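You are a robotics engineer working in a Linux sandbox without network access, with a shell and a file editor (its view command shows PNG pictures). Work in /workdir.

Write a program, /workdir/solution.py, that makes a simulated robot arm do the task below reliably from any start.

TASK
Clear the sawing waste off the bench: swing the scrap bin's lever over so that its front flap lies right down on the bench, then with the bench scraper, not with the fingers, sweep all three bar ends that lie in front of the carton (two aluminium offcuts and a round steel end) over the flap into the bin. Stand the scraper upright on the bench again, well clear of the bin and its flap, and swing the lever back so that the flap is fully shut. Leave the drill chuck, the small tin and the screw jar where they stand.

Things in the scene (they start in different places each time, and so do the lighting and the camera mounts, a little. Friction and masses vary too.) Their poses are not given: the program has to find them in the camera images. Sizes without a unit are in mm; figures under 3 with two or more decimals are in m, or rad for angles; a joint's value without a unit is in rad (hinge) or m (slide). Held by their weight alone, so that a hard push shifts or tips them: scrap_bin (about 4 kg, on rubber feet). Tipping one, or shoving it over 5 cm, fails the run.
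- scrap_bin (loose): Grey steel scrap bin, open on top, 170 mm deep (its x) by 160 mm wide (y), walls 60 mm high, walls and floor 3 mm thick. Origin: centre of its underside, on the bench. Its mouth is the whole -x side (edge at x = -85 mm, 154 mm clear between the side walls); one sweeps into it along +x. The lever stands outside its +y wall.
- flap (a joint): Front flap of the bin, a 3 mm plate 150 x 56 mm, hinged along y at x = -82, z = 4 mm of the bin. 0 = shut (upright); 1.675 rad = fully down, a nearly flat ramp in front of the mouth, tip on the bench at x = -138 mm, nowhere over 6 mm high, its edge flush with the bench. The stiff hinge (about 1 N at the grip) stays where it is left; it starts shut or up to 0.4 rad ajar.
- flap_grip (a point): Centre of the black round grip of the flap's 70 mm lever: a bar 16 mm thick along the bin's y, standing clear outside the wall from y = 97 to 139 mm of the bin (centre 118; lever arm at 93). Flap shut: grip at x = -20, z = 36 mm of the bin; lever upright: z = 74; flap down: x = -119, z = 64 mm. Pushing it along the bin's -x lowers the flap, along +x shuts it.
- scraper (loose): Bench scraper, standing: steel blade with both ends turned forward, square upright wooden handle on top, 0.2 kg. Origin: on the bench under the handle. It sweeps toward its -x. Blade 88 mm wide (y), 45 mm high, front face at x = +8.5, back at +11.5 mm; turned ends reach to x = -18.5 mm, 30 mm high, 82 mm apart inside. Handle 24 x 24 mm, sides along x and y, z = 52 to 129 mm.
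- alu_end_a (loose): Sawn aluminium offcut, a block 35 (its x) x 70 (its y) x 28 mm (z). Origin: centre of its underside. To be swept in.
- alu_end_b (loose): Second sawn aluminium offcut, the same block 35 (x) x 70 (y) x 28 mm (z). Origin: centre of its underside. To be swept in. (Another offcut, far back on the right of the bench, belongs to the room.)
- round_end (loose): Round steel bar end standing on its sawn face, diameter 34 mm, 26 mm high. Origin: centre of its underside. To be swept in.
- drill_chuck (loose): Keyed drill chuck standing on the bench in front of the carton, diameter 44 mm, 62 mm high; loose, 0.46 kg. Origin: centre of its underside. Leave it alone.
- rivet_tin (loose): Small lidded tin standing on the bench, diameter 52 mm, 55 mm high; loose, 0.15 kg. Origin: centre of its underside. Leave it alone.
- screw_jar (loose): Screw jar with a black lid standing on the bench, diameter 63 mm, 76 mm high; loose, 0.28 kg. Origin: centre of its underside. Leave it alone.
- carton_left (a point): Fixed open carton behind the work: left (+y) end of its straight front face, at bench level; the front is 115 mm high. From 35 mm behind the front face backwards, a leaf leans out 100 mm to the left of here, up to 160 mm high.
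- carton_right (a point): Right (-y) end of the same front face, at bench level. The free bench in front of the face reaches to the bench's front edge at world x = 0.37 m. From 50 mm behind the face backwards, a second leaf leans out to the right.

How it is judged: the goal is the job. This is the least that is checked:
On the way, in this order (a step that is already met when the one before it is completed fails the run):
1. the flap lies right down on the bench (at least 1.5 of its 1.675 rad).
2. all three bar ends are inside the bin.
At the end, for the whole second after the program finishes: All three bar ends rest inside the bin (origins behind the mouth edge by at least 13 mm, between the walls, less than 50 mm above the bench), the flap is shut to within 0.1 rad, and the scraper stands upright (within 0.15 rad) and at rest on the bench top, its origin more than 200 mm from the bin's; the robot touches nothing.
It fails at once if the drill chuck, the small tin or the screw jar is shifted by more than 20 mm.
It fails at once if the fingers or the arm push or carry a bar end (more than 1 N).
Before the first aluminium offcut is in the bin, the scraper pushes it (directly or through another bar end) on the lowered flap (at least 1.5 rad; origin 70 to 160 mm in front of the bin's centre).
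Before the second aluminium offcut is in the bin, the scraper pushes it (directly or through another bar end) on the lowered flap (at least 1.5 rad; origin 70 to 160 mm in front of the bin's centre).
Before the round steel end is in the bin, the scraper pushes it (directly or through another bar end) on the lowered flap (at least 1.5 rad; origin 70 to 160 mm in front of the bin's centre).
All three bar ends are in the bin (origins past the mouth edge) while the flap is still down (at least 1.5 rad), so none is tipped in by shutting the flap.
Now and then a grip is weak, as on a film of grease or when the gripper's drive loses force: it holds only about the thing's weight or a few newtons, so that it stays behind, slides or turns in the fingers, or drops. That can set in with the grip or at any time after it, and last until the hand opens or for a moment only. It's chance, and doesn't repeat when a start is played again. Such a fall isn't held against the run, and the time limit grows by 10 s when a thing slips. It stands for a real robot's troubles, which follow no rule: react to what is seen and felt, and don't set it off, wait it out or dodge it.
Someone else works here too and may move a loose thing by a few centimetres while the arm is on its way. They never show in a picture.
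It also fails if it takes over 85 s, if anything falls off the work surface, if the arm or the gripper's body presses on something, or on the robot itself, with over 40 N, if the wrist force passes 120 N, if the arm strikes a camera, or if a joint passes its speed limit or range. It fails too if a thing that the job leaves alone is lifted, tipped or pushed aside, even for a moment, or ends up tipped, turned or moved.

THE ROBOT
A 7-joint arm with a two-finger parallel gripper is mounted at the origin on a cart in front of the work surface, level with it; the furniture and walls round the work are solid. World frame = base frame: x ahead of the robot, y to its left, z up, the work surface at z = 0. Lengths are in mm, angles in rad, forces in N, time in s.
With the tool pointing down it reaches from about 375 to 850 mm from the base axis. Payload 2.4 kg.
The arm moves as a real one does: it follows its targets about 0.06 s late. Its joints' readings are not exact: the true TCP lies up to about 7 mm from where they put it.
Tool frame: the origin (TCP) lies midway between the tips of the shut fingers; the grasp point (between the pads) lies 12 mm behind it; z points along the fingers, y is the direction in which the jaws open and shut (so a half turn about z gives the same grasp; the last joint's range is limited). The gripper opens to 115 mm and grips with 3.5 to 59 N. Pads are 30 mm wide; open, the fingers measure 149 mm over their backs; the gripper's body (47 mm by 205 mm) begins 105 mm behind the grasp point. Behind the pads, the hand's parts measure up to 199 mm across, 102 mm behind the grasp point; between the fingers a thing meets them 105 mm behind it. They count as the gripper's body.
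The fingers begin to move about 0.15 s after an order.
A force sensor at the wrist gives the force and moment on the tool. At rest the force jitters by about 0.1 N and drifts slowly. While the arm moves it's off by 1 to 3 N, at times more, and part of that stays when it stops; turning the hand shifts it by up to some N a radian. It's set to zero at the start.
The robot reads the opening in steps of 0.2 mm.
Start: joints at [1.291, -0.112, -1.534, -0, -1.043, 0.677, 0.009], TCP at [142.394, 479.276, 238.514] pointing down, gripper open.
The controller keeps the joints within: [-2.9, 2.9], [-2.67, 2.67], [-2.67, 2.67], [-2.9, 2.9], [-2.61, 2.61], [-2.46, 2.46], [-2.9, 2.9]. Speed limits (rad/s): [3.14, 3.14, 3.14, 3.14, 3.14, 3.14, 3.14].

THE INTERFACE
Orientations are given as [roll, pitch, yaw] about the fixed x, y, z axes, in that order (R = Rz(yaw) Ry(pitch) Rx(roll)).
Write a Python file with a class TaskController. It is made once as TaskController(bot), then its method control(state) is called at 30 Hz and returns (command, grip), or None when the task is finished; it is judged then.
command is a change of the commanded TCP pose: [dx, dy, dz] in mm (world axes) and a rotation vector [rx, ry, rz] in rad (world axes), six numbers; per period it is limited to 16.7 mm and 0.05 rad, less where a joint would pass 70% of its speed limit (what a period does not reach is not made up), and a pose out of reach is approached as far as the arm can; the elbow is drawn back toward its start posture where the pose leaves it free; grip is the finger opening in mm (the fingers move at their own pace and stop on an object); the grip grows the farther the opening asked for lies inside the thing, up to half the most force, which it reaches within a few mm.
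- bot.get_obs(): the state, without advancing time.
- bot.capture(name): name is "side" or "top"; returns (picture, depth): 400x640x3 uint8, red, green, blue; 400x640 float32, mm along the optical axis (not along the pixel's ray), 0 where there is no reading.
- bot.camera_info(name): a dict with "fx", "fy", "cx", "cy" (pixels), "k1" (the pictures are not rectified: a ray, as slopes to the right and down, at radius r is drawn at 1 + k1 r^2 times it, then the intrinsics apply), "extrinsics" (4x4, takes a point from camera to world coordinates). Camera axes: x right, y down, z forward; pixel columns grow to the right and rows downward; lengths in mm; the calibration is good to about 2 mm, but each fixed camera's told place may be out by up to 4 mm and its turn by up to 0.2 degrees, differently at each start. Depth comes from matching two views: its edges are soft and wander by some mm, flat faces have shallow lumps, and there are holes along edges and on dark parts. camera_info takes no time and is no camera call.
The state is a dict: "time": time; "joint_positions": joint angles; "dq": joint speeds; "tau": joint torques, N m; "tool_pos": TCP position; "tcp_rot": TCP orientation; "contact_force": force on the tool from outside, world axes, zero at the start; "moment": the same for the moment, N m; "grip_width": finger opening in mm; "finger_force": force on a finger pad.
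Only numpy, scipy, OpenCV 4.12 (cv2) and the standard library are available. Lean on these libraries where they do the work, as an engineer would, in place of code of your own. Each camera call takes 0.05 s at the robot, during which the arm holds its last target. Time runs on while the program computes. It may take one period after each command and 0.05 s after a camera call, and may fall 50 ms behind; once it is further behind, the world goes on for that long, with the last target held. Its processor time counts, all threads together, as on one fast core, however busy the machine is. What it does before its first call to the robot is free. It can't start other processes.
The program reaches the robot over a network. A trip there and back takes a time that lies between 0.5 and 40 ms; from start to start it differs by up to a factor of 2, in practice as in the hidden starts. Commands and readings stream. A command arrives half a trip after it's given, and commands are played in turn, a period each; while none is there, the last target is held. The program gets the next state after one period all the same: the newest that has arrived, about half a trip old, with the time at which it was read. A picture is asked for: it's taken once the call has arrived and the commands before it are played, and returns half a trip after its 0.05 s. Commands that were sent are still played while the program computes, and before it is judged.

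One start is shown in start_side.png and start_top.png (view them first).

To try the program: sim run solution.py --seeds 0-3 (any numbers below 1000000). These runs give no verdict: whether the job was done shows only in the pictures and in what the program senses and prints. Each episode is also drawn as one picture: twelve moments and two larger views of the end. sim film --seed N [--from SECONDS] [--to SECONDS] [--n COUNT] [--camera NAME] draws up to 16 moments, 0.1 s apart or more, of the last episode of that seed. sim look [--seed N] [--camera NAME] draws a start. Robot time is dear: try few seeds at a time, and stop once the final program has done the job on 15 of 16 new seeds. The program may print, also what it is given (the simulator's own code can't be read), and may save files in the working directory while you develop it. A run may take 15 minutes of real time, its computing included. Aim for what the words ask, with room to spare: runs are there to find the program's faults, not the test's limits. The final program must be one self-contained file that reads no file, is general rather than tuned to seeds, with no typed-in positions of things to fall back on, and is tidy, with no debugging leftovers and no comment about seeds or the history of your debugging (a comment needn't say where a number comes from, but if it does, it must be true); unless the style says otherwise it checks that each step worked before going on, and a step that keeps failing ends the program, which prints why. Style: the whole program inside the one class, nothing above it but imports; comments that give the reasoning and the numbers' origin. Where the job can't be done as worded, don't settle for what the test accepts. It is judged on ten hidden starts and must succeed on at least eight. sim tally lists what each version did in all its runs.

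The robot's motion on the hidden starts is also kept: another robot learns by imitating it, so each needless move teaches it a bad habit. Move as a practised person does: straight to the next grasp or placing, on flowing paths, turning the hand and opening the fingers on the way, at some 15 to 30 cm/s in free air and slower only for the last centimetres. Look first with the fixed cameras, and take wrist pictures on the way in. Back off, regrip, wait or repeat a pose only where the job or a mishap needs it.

View /workdir/start_side.png

View /workdir/start_top.png

```bash
cd /workdir; ls -la; sim --help; sim run --help; sim look --help; sim film --help; nproc; python3 -c "import matplotlib; print('mpl')"; python3 -V
```

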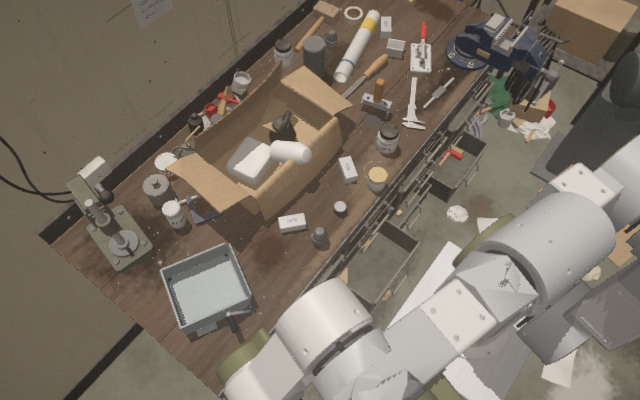

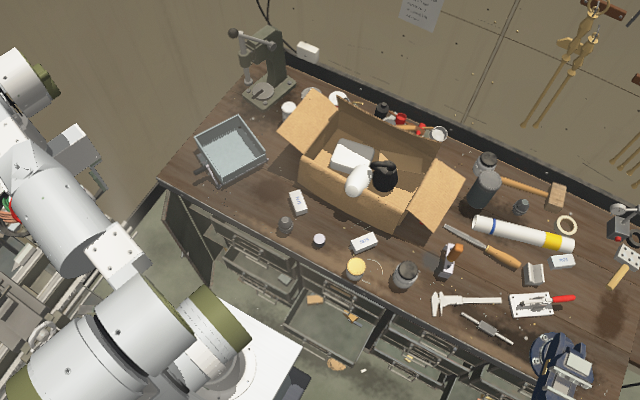

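```text
total 812
drwxr-xr-x  3 agent agent   4096 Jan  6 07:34 .
drwxr-xr-x 23 root  root    4096 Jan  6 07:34 ..
drwxr-xr-x  2 agent agent   4096 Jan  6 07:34 pics
-rw-r--r--  1 agent agent 413150 Jan  1  1970 start_side.png
-rw-r--r--  1 agent agent 403245 Jan  1  1970 start_top.png
usage: sim [-h] {run,look,film,tally} ...

positional arguments:
  {run,look,film,tally}

options:
  -h, --help            show this help message and exit
usage: sim run [-h] [--seeds SEEDS] [--film] program

positional arguments:
  program

options:
  -h, --help     show this help message and exit
  --seeds SEEDS
  --film
usage: sim look [-h] [--seed SEED] [--camera CAMERA]

options:
  -h, --help       show this help message and exit
  --seed SEED
  --camera CAMERA
usage: sim film [-h] [--seed SEED] [--from START] [--to STOP] [--n N]
                [--camera CAMERA]

options:
  -h, --help       show this help message and exit
  --seed SEED
  --from START
  --to STOP
  --n N
  --camera CAMERA
4
Python 3.13.15
Traceback (most recent call last):
  File "<string>", line 1, in <module>
    import matplotlib; print('mpl')
    ^^^^^^^^^^^^^^^^^
ModuleNotFoundError: No module named 'matplotlib'
```

```bash
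cd /workdir; mkdir -p data; cat > cap.py <<'E'
import numpy as np, pickle, time, os
class TaskController:
    def __init__(s, bot):
        d={'obs':bot.get_obs()}
        for n in ('side','top'):
            d[n]=[bot.capture(n) for _ in range(3)]; d[n+'_i']=bot.camera_info(n)
        d['obs2']=bot.get_obs()
        print(d['obs'],d['obs2']['time'],d['side_i'],d['top_i'])
        k=len(os.listdir('data'))
        pickle.dump(d,open('data/c%d_%d.pkl'%(k,os.getpid()),'wb'))
    def control(s,st): return None
E
sim run cap.py --seeds 0-1; ls data pics; sim tally
```

```text
seed 0: ran (1.82 s)
  peaks (forces smoothed over 0.04 s; joint_speed as a share of its limit): {'wrist_N': 1.19, 'joint_speed': 0.01}
  printed:
    {'time': 0.0, 'joint_positions': array([ 1.29082556e+00, -1.06718355e-01, -1.54422859e+00,  2.51580985e-04,
           -1.04538216e+00,  6.76766751e-01,  8.81201132e-03]), 'dq': array([-0.0033161 ,  0.01924843, -0.02652394,  0.00308065, -0.00857452,
            0.00596637,  0.00022397]), 'tau': array([ 1.22495057e-03, -3.37288889e+01,  3.90731473e+01, -4.26609809e+00,
            2.78020225e+00,  8.00198875e-02,  5.35885230e-03]), 'tool_pos': array([140.63431551, 473.63895075, 230.07821033]), 'tcp_rot': array([ 3.14150249, -0.01806799, -1.85954261]), 'contact_force': array([0., 0., 0.]), 'moment': array([-0.00181094, -0.00117138, -0.00272394]), 'finger_force': 0.0, 'grip_width': 115.32000000000001} 0.5083 {'fx': 496.4581942454897, 'fy': 496.4581942454897, 'cx': 310.0897298199069, 'cy': 203.69808636579177, 'k1': 0.04987857862272452, 'extrinsics': array([[-8.20202399e-01, -4.93210315e-01,  2.89847562e-01,
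             9.52690255e+01],
           [-5.72020000e-01,  7.13992789e-01, -4.03741770e-01,
             5.17208047e+02],
           [-7.81946365e-03, -4.96948571e-01, -8.67744763e-01,
             1.20316670e+03],
           [ 0.00000000e+00,  0.00000000e+00,  0.00000000e+00,
             1.00000000e+00]])} {'fx': 463.92658484303496, 'fy': 463.92658484303496, 'cx': 313.86718883549423, 'cy': 203.53164024348513, 'k1': -0.12187389155726913, 'extrinsics': array([[ 4.54238051e-01, -7.92299012e-01,  4.07345147e-01,
            -3.63090163e+01],
           [-8.90876227e-01, -4.05362534e-01,  2.04989667e-01,
            -2.57165613e+02],
           [ 2.70935003e-03, -4.56008215e-01, -8.89971442e-01,
             1.22416547e+03],
           [ 0.00000000e+00,  0.00000000e+00,  0.00000000e+00,
             1.00000000e+00]])}
seed 1: ran (1.74 s)
  peaks (forces smoothed over 0.04 s; joint_speed as a share of its limit): {'wrist_N': 1.19, 'joint_speed': 0.01}
  printed:
    {'time': 0.0, 'joint_positions': array([ 1.29083383e+00, -1.06710770e-01, -1.54424013e+00,  2.43342131e-04,
           -1.04537983e+00,  6.76788645e-01,  8.79565123e-03]), 'dq': array([-0.00318991,  0.0195689 , -0.02487757,  0.00382717, -0.0084662 ,
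            0.00531136,  0.0004712 ]), 'tau': array([ 2.00233189e-03, -3.37231045e+01,  3.90759281e+01, -4.25921234e+00,
            2.78535497e+00,  8.22415236e-02,  5.26828328e-03]), 'tool_pos': array([140.63075636, 473.62703121, 230.06881991]), 'tcp_rot': array([ 3.1415107 , -0.0181066 , -1.85951921]), 'contact_force': array([0., 0., 0.]), 'moment': array([ 0.00268801, -0.00615005,  0.00181956]), 'finger_force': 0.0, 'grip_width': 115.32000000000001} 0.4333 {'fx': 496.4581942454897, 'fy': 496.4581942454897, 'cx': 310.0897298199069, 'cy': 203.69808636579177, 'k1': 0.04987857862272452, 'extrinsics': array([[-8.35768548e-01, -4.78372427e-01,  2.69538041e-01,
             1.12795534e+02],
           [-5.49069460e-01,  7.31428290e-01, -4.04395086e-01,
             5.22407550e+02],
           [-3.69628973e-03, -4.85975800e-01, -8.73964450e-01,
             1.22612891e+03],
           [ 0.00000000e+00,  0.00000000e+00,  0.00000000e+00,
             1.00000000e+00]])} {'fx': 463.92658484303496, 'fy': 463.92658484303496, 'cx': 313.86718883549423, 'cy': 203.53164024348513, 'k1': -0.12187389155726913, 'extrinsics': array([[ 4.42069171e-01, -8.09684920e-01,  3.85985982e-01,
            -3.40592332e+01],
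           [-8.96916850e-01, -3.93872657e-01,  2.01008693e-01,
            -2.68611177e+02],
           [-1.07243836e-02, -4.35057077e-01, -9.00339007e-01,
             1.22126970e+03],
           [ 0.00000000e+00,  0.00000000e+00,  0.00000000e+00,
             1.00000000e+00]])}
2 run
data:
c0_861.pkl
c1_860.pkl

pics:
version 1, cap.py: 2 runs, on seeds 0-1; peak wrist force 1 N, highest fall 0 mm, largest shift of a thing to be left alone 0 mm
The program as it stands hasn't run.
```

```bash
cd /workdir; sed -i '/print(/d' cap.py; for s in 2 3 4 5 6 7 8 9 10 11; do sim run cap.py --seeds $s >/dev/null; done; cd data; for f in c*_*.pkl; do mv $f ${f%%_*}.pkl; done; ls; cd ..
cat > util.py <<'E'
import numpy as np, pickle, cv2
def load(k): return pickle.load(open(f'data/c{k}.pkl','rb'))
def rays(i):
    u,v=np.meshgrid(np.arange(640.),np.arange(400.))
    xd=(u-i['cx'])/i['fx']; yd=(v-i['cy'])/i['fy']; x,y=xd.copy(),yd.copy()
    for _ in range(12):
        f=1+i['k1']*(x*x+y*y); x,y=xd/f,yd/f
    return np.dstack([x,y,np.ones_like(x)])
def cloud(dep,i):
    E=np.array(i['extrinsics']); return (rays(i)*dep[...,None])@E[:3,:3].T+E[:3,3]
def proj(P,i):
    E=np.array(i['extrinsics']); c=(P-E[:3,3])@E[:3,:3]; x=c[...,0]/c[...,2]; y=c[...,1]/c[...,2]
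    f=1+i['k1']*(x*x+y*y); return x*f*i['fx']+i['cx'],y*f*i['fy']+i['cy']
def ortho(img,i,z=0,s=1.,xr=(330,900),yr=(-560,640)):
    Y,X=np.meshgrid(np.arange(yr[1],yr[0],-1/s),np.arange(xr[1],xr[0],-1/s))
    u,v=proj(np.dstack([X,Y,0*X+z]),i); return cv2.remap(img,u.astype('f'),v.astype('f'),cv2.INTER_CUBIC)
def hmap(P,s=1.,xr=(330,900),yr=(-560,640),zmax=140):
    im=np.zeros((int((xr[1]-xr[0])*s),int((yr[1]-yr[0])*s),3),np.uint8)
    P=P[(P[:,2]>-20)&(P[:,2]<300)]; P=P[np.argsort(P[:,2])]
    c=cv2.applyColorMap(np.clip((P[:,2]+10)/zmax*255,0,255).astype(np.uint8)[:,None],cv2.COLORMAP_TURBO)[:,0]
    for p,cc in zip(P,c):
        if xr[0]<p[0]<xr[1] and yr[0]<p[1]<yr[1]: cv2.circle(im,(int((yr[1]-p[1])*s),int((xr[1]-p[0])*s)),max(1,int(s*.8)),tuple(map(int,cc)),-1)
    return im
E
cat > v.py <<'E'
from util import *
d=load(0); o=[]
for n in ('side','top'):
    im,dep=d[n][0]; i=d[n+'_i']
    o.append(np.hstack([ortho(im[...,::-1],i,15,.8),hmap(cloud(dep,i)[dep>0],.8)]))
    print(np.std((d[n][1][1]-dep)[(dep>0)&(d[n][1][1]>0)]),np.median(abs(d[n][1][1]-dep)[(dep>0)&(d[n][1][1]>0)]))
cv2.imwrite('a.png',np.vstack(o))
o=[ortho(load(k)['top'][0][0][...,::-1],load(k)['top_i'],15,.55) for k in range(12)]
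cv2.imwrite('b.png',np.vstack([np.hstack(o[i:i+3]) for i in range(0,12,3)]))
E
python3 v.py
```

View /workdir/a.png

View /workdir/b.png

```text
c0.pkl
c1.pkl
c10.pkl
c11.pkl
c2.pkl
c3.pkl
c4.pkl
c5.pkl
c6.pkl
c7.pkl
c8.pkl
c9.pkl
8.702344 2.838379
6.0781226 2.789734
```

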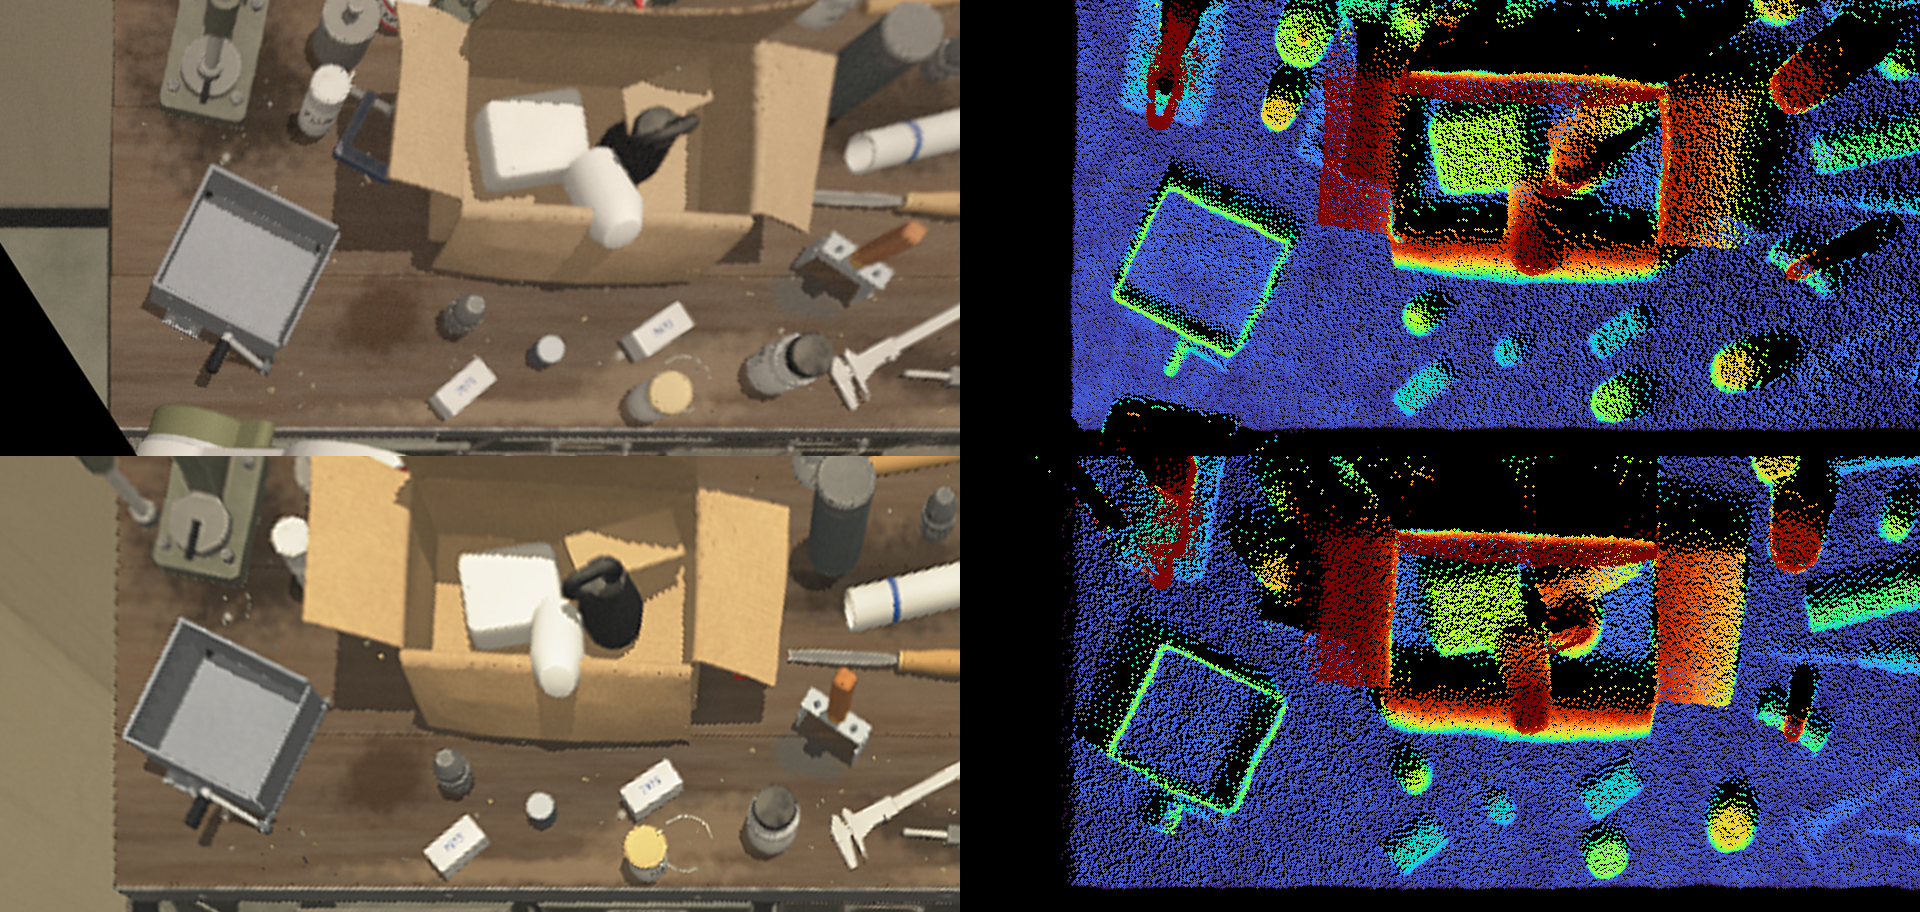

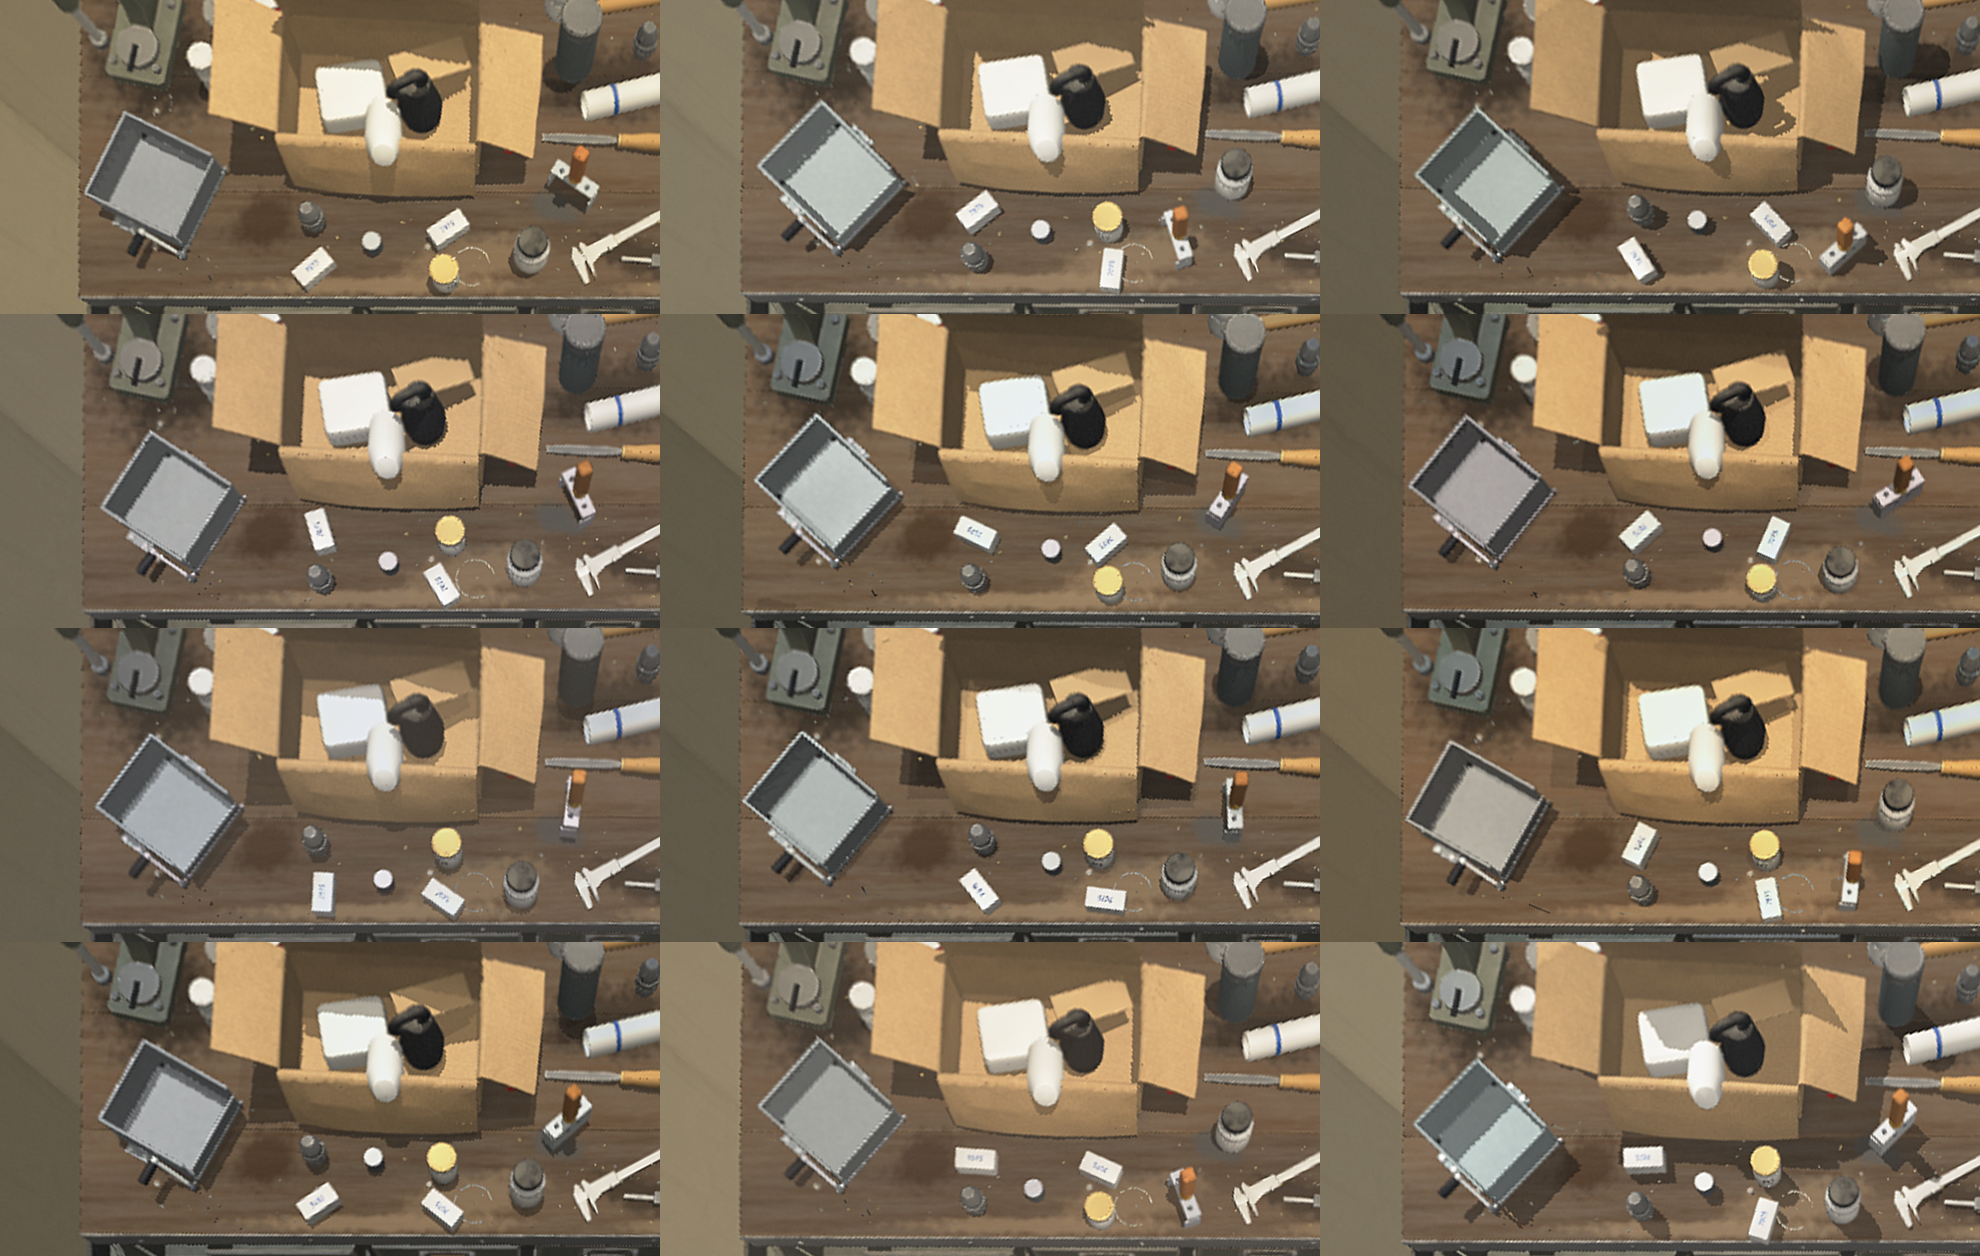

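```bash
cd /workdir; cat > v.py <<'E'
from util import *
rows=[]
for n in ('side','top'):
  o=[];o2=[]
  for k,(x,y) in zip((0,1,2,3,4,5),((570,-400),(470,-300),(450,-310),(570,-410),(570,-390),(570,-410))):
    d=load(k); im,dep=d[n][0]; i=d[n+'_i']
    u,v=proj(np.array([x,y,50.]),i); u=int(u);v=int(v)
    o.append(cv2.resize(im[v-32:v+32,u-32:u+32,::-1],None,fx=5,fy=5,interpolation=cv2.INTER_CUBIC))
    dep=np.median([a[1] for a in d[n]],0)
    o2.append(hmap(cloud(dep,i)[dep>0],2,(x-80,x+80),(y-80,y+80)))
  rows+=[np.hstack(o),np.hstack(o2)]
cv2.imwrite('a.png',np.vstack(rows))
o=[]
for n in ('side','top'):
  r=[]
  for k in (0,1,8):
    d=load(k); im,dep=d[n][0]; i=d[n+'_i']
    u,v=proj(np.array([550,370,30.]),i); u=int(u);v=int(v)
    r.append(cv2.resize(im[v-60:v+60,u-62:u+62,::-1],None,fx=5,fy=5,interpolation=cv2.INTER_CUBIC))
  o.append(np.hstack(r))
cv2.imwrite('b.png',np.vstack(o))
d=load(0);P=np.vstack([cloud(d[n][0][1],d[n+'_i'])[d[n][0][1]>0] for n in ('side','top')])
np.set_printoptions(linewidth=250)
print('    ',*['%4d'%y for y in range(540,-560,-30)])
for x in range(760,340,-20):
    print(x,'',*['%4d'%max([0]+list(P[(abs(P[:,0]-x)<10)&(abs(P[:,1]-y)<15)&(P[:,2]<500),2])) for y in range(540,-560,-30)])
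E
python3 v.py; sim look --seed 0; ls pics
```

View /workdir/a.png

View /workdir/b.png

```text
      540  510  480  450  420  390  360  330  300  270  240  210  180  150  120   90   60   30    0  -30  -60  -90 -120 -150 -180 -210 -240 -270 -300 -330 -360 -390 -420 -450 -480 -510 -540
760     0    0   10   22  311  327  335   30    9   81   91  138  161  152  141  121   53  195  199  194  196  197  200  202  201  203  118  116  106   95   76  128  128   11   14   21   41
740     0    0    7   11  316  353  343   19   10   80   90  141  163  154  140  119   65   69   71   71   69  104  102   94   85   70  120  117  106   92   67   25   22   33   44   48   56
720     0    0    9   10    6  369  383    8   11   30   88  147  163  153  140  122   63   70   70   68   67  104  110  107   77   48  120  117  103   90   63   20   46   51   53   55   56
700     0    0    9   11   17  389  393    8   10   29    9  143  163  153  136  121   63   69   68   70   74  119  123  129   60   35  119  117  104   88   66   26   57   53   52   49   43
680     0    2    6   10   36  382  391   24    8   27   38  145  160  152  135  119   56   67   69   81   93  144  160  160   53   32  121  115  102   88   60   23   46   47   30    7    7
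660     0    1    7   14   45   63   62   55   28   18    7  146  158  147  134  118   58   66   67   93  109  160  164  159   17   27  122  115  104   87   58   17   14   17   24   27   29
640     0    1    6   24   49   64   63   61   59   45   24  144  159  147  134  118   56   36   42  102  118  119   88   45   39   48  120  116  102   84   53   16   17   18   29   31   33
620     0    2   10   19   63   66    9   14   60   62   52  152  157  144  131  115   94   91   84  105  130  128  105   76   71   68  121  116   99   80   51   18   31   10   26   31   27
600     0    3   13   45   62   13   10    9   14   62   63   33    9    9  125  121  118  119  118  115  135  136  110  109  106  105  119  112   97   79   39   42   50   67    5   32   10
580     0    5   26   51   63   12   11   12   11   39   60    9    6    8  106  119  122  121  120  121  138  138  119  118  118  119  110   22   85   74   50  119  122   98   25    7    8
560     0    8   31   63   62   12   10   12   15   49   58    7   10   10   16   76   90   91   90   97  139  137  108  112  112  111   94   11    6    8   49  134  132   45   18    6    6
540     0    7   47   63   28   15   12   14   22   55   57    9   10    8    8   19   25   12    8   41   47   60   68   56   52   49    9    8    6    9    7  130  122   45   12    7    6
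520     0    4    9   64   61   50   15   14   38   58   24   10   10    7    8   62   64   38    7    9    7    7    8   10   27   27    8    7    7    6    7    9   28   17    9    9   10
500     0    6   12    9   60   63   57   18   50   56    8    7   10    9    7   66   67   37   11    9    8    8    9   29   35   34   14    8    8   16    9    8    9    7   10   16   13
480     0    5    9   10   11   60   61   59   54   56    8    9    9    9   10   61   67    8   11   26   30    8   14   32   35   34   13    7   41   58   38   28   10   12   15   13   10
460     0    4   10    8   13   48   55   63   63   20    8    6    8    7    9    8   14   11   10   35   34    8   10   36   35   12    8    9   82   83   77    8   16   14   17    9    8
440     0    3    5    9   11   55   55   21   17   10    8    7    8    7    7   11   34   30    8   31   28    7    9   29   30   20    8    8   82   84   80   40   16   17   13   13   16
420     0    5    7    8    9   46   57    9    6    7    6    7    7    6   15   35   37   34   10    9    6    7    8   59   60   45   13    8   79   83   75   19   13   13   10   14   15
400     0    7    9   38   31   47   18    9    7    7    8    6    8    8   16   37   37   29   11    8    6    6    7   60   61   52   10    8   60   63    8    8   14    9    8    6    6
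380     0    5    9   41   95   44   38   46   24    7    8    9   10   10    6   35   32    9   10   10    8    8    7   62   61   51    8    7    8   10   12   10    9    7    8    6    6
360     0    2    9   40  170    4    7    9   44    5    8    7    5    5    6    5    4    7    7    8    5    5    5    8    5    6    6    5    4    6    5    6    5    4    4    5    3
picture: /workdir/pics/look_1.png
look_1.png
```

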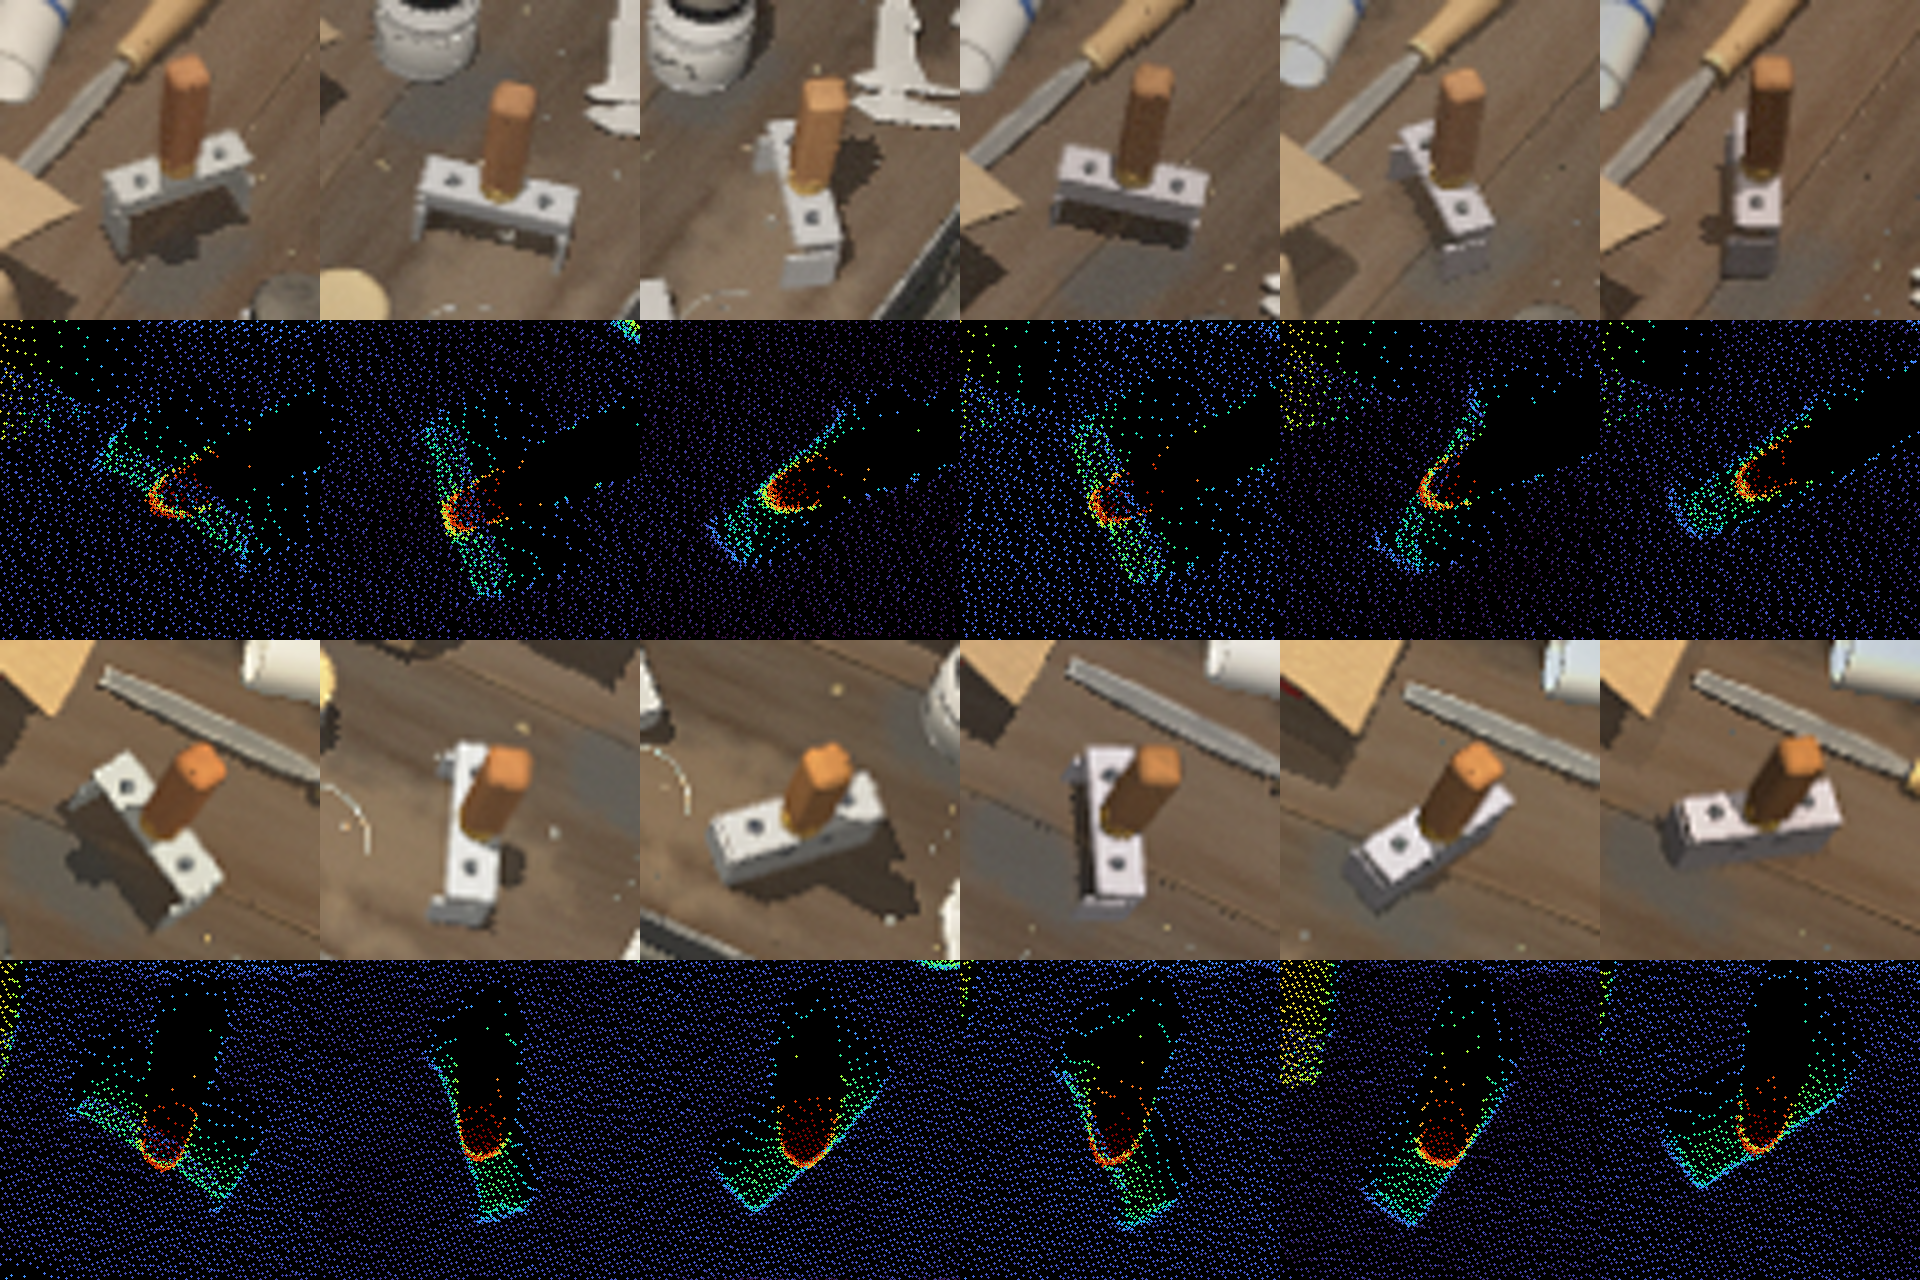

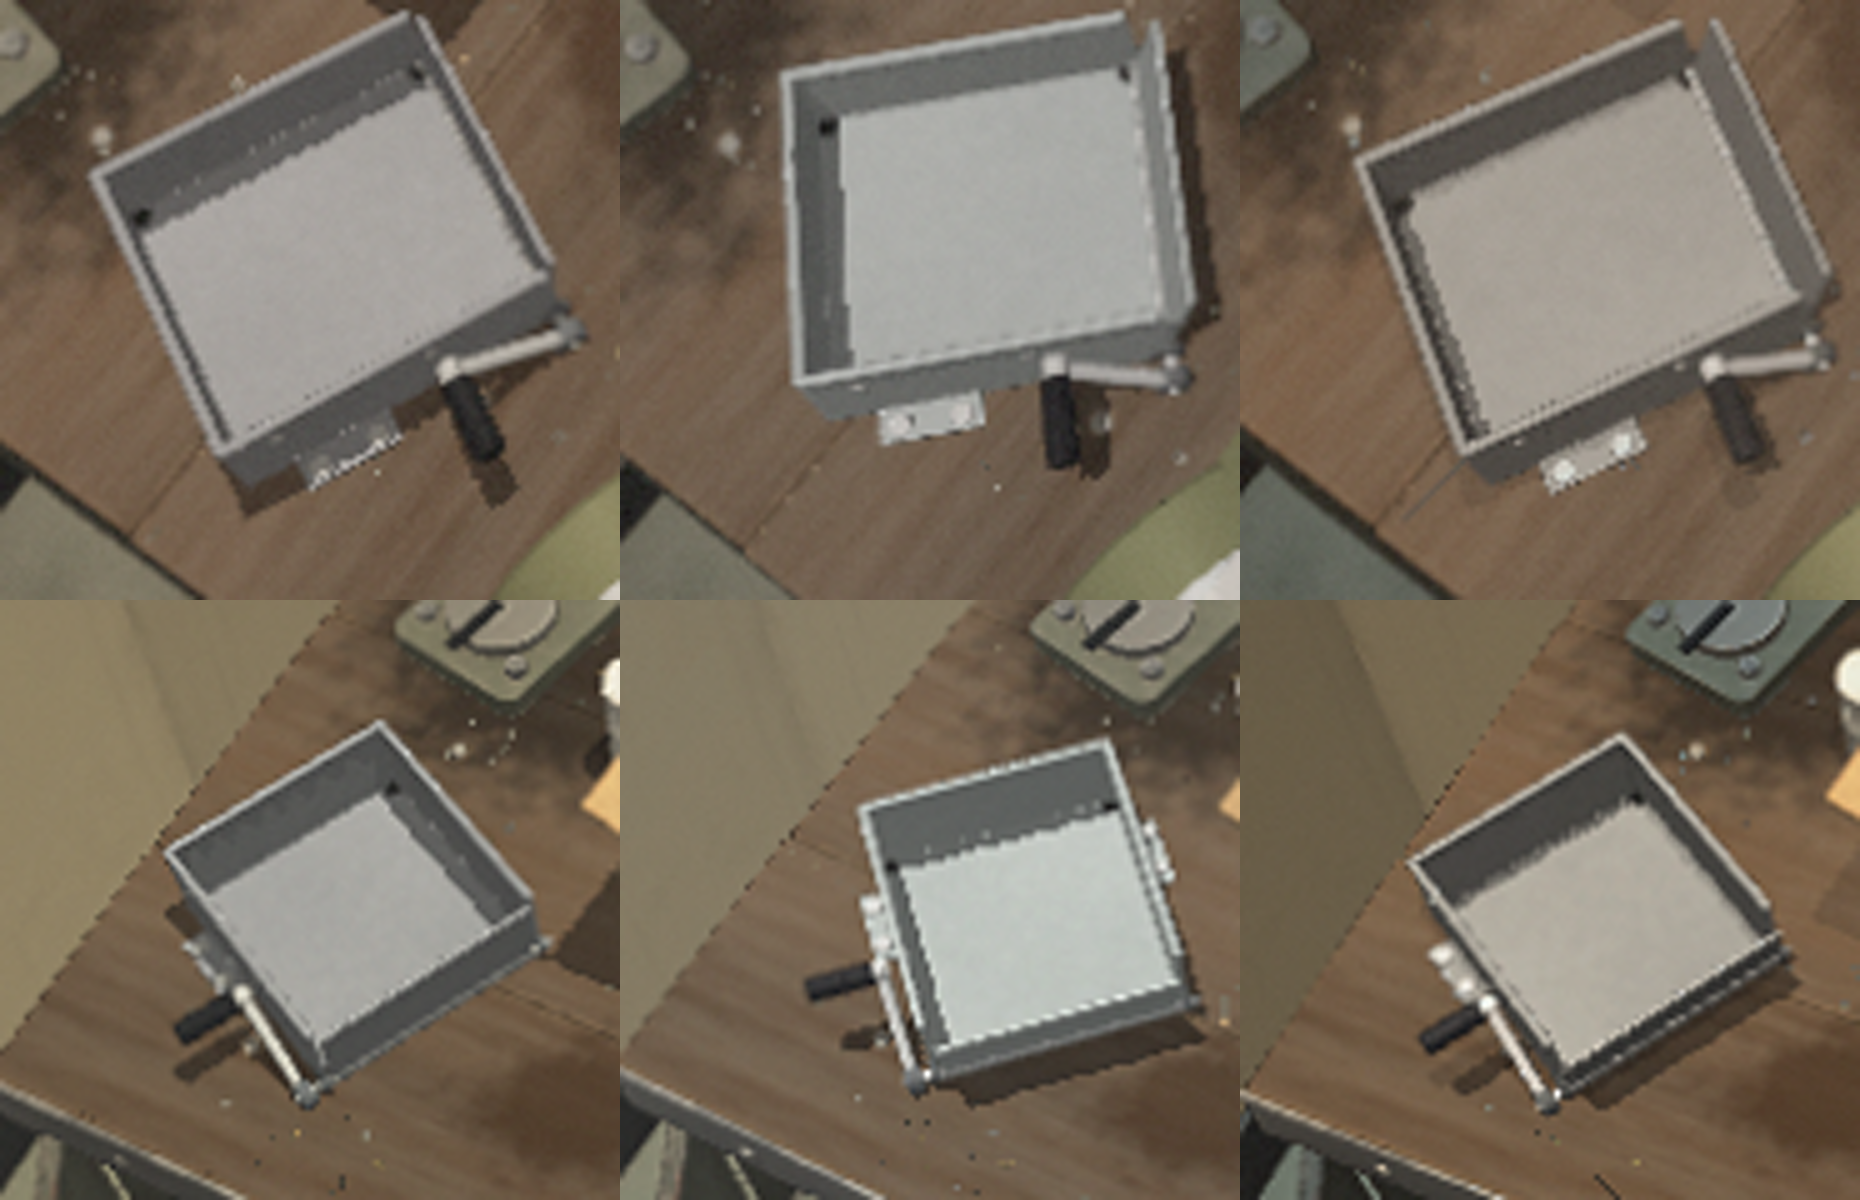

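```bash
cd /workdir; cat > v.py <<'E'
from util import *
np.set_printoptions(linewidth=250,precision=2,suppress=True)
for k in range(12):
  d=load(k)
  for n in ('side','top'):
    P=cloud(d[n][0][1],d[n+'_i'])[d[n][0][1]>0]
    P=P[(P[:,0]>385)&(P[:,0]<850)&(abs(P[:,1])<520)&(abs(P[:,2])<14)]
    A=np.c_[(P[:,0]-500)/1000,P[:,1]/1000,np.ones(len(P))]; m=np.ones(len(P),bool)
    for _ in range(6):
        c=np.linalg.lstsq(A[m],P[m,2],rcond=None)[0]; r=P[:,2]-A@c; m=abs(r)<4
    print(k,n,c,r[m].std(),end=' | ')
  print()
print(d['obs2'])
im=np.zeros((1100,1800,3),np.uint8)
for j,k in enumerate((0,3,5)):
  d=load(k)
  for n,col in (('side',(0,255,0)),('top',(0,128,255))):
    P=cloud(d[n][0][1],d[n+'_i'])[d[n][0][1]>0]
    for p in P[(P[:,0]>380)&(P[:,0]<640)&(abs(P[:,1]-65)<20)&(P[:,2]>-10)]: cv2.circle(im,(int(j*600+(p[0]-380)*2.2),int(320-p[2]*2.2)),1,col,-1)
    for p in P[(P[:,0]>380)&(P[:,0]<640)&(abs(P[:,1])<300)&(P[:,2]>12)&(P[:,2]<50)]: cv2.circle(im,(int(j*600+(p[0]-380)*1.2),int(720-p[1]*1.2)),1,col,-1)
cv2.imwrite('a.png',im)
o=[]
for n in ('side','top'):
  r=[]
  for k in (0,2,11):
    d=load(k); im,dep=d[n][0]; i=d[n+'_i']
    u,v=proj(np.array([450,-50,30.]),i); u=int(u);v=int(v)
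    r.append(cv2.resize(im[v-60:v+60,u-62:u+62,::-1],None,fx=5,fy=5,interpolation=cv2.INTER_CUBIC))
  o.append(np.hstack(r))
cv2.imwrite('b.png',np.vstack(o))
E
python3 v.py
```

View /workdir/a.png

View /workdir/b.png

```text
0 side [ 0.46 -1.28  1.71] 2.0585044104461208 | 0 top [2.13 2.2  2.44] 2.0377393172879956 | 
1 side [-0.86  1.21 -0.95] 2.0582296059159337 | 1 top [ 2.92  0.68 -0.06] 2.0664147289899 | 
2 side [ 2.84  3.19 -3.79] 2.0594041157333103 | 2 top [1.58 2.   2.05] 2.0870091674999465 | 
3 side [ 0.88 -4.32  3.43] 2.068315524532567 | 3 top [ 1.01 -2.22  2.11] 2.0245515008823807 | 
4 side [ 1.1   1.01 -3.75] 2.054342467634232 | 4 top [ 1.55  0.91 -2.99] 2.058058987793289 | 
5 side [ 2.14  1.37 -0.48] 2.070075328877755 | 5 top [3.74 1.23 0.57] 2.0744402639637713 | 
6 side [3.29 0.02 1.03] 2.0540186938799714 | 6 top [ 3.6  -1.3   2.01] 2.0716885390509545 | 
7 side [ 1.13 -0.63  0.88] 2.047494284060651 | 7 top [6.63 2.14 2.72] 2.046076405391075 | 
8 side [ 0.04 -2.24  3.12] 2.0542924862563954 | 8 top [1.95 1.46 0.09] 2.064121277335257 | 
9 side [ 0.17  2.21 -6.9 ] 2.043321426041227 | 9 top [ 5.77  1.11 -1.46] 2.061753589643212 | 
10 side [ 0.56  0.81 -0.61] 2.046547391109835 | 10 top [ 2.96  4.41 -1.52] 2.0520497784121545 | 
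11 side [2.13 0.32 3.39] 2.0555984034382138 | 11 top [-0.49  0.05  0.31] 2.0482913035934724 | 
{'time': 0.5, 'joint_positions': array([ 1.29, -0.11, -1.54, -0.  , -1.05,  0.68,  0.01]), 'dq': array([-0.  , -0.01,  0.01, -0.  ,  0.  , -0.  ,  0.  ]), 'tau': array([  0.  , -33.75,  39.06,  -4.02,   2.78,   0.08,   0.  ]), 'tool_pos': array([140.79, 473.34, 229.76]), 'tcp_rot': array([-3.14, -0.02, -1.86]), 'contact_force': array([ 0.11, -0.58, -0.77]), 'moment': array([-0.01, -0.01, -0.01]), 'finger_force': 0.0, 'grip_width': 115.32000000000001}
```

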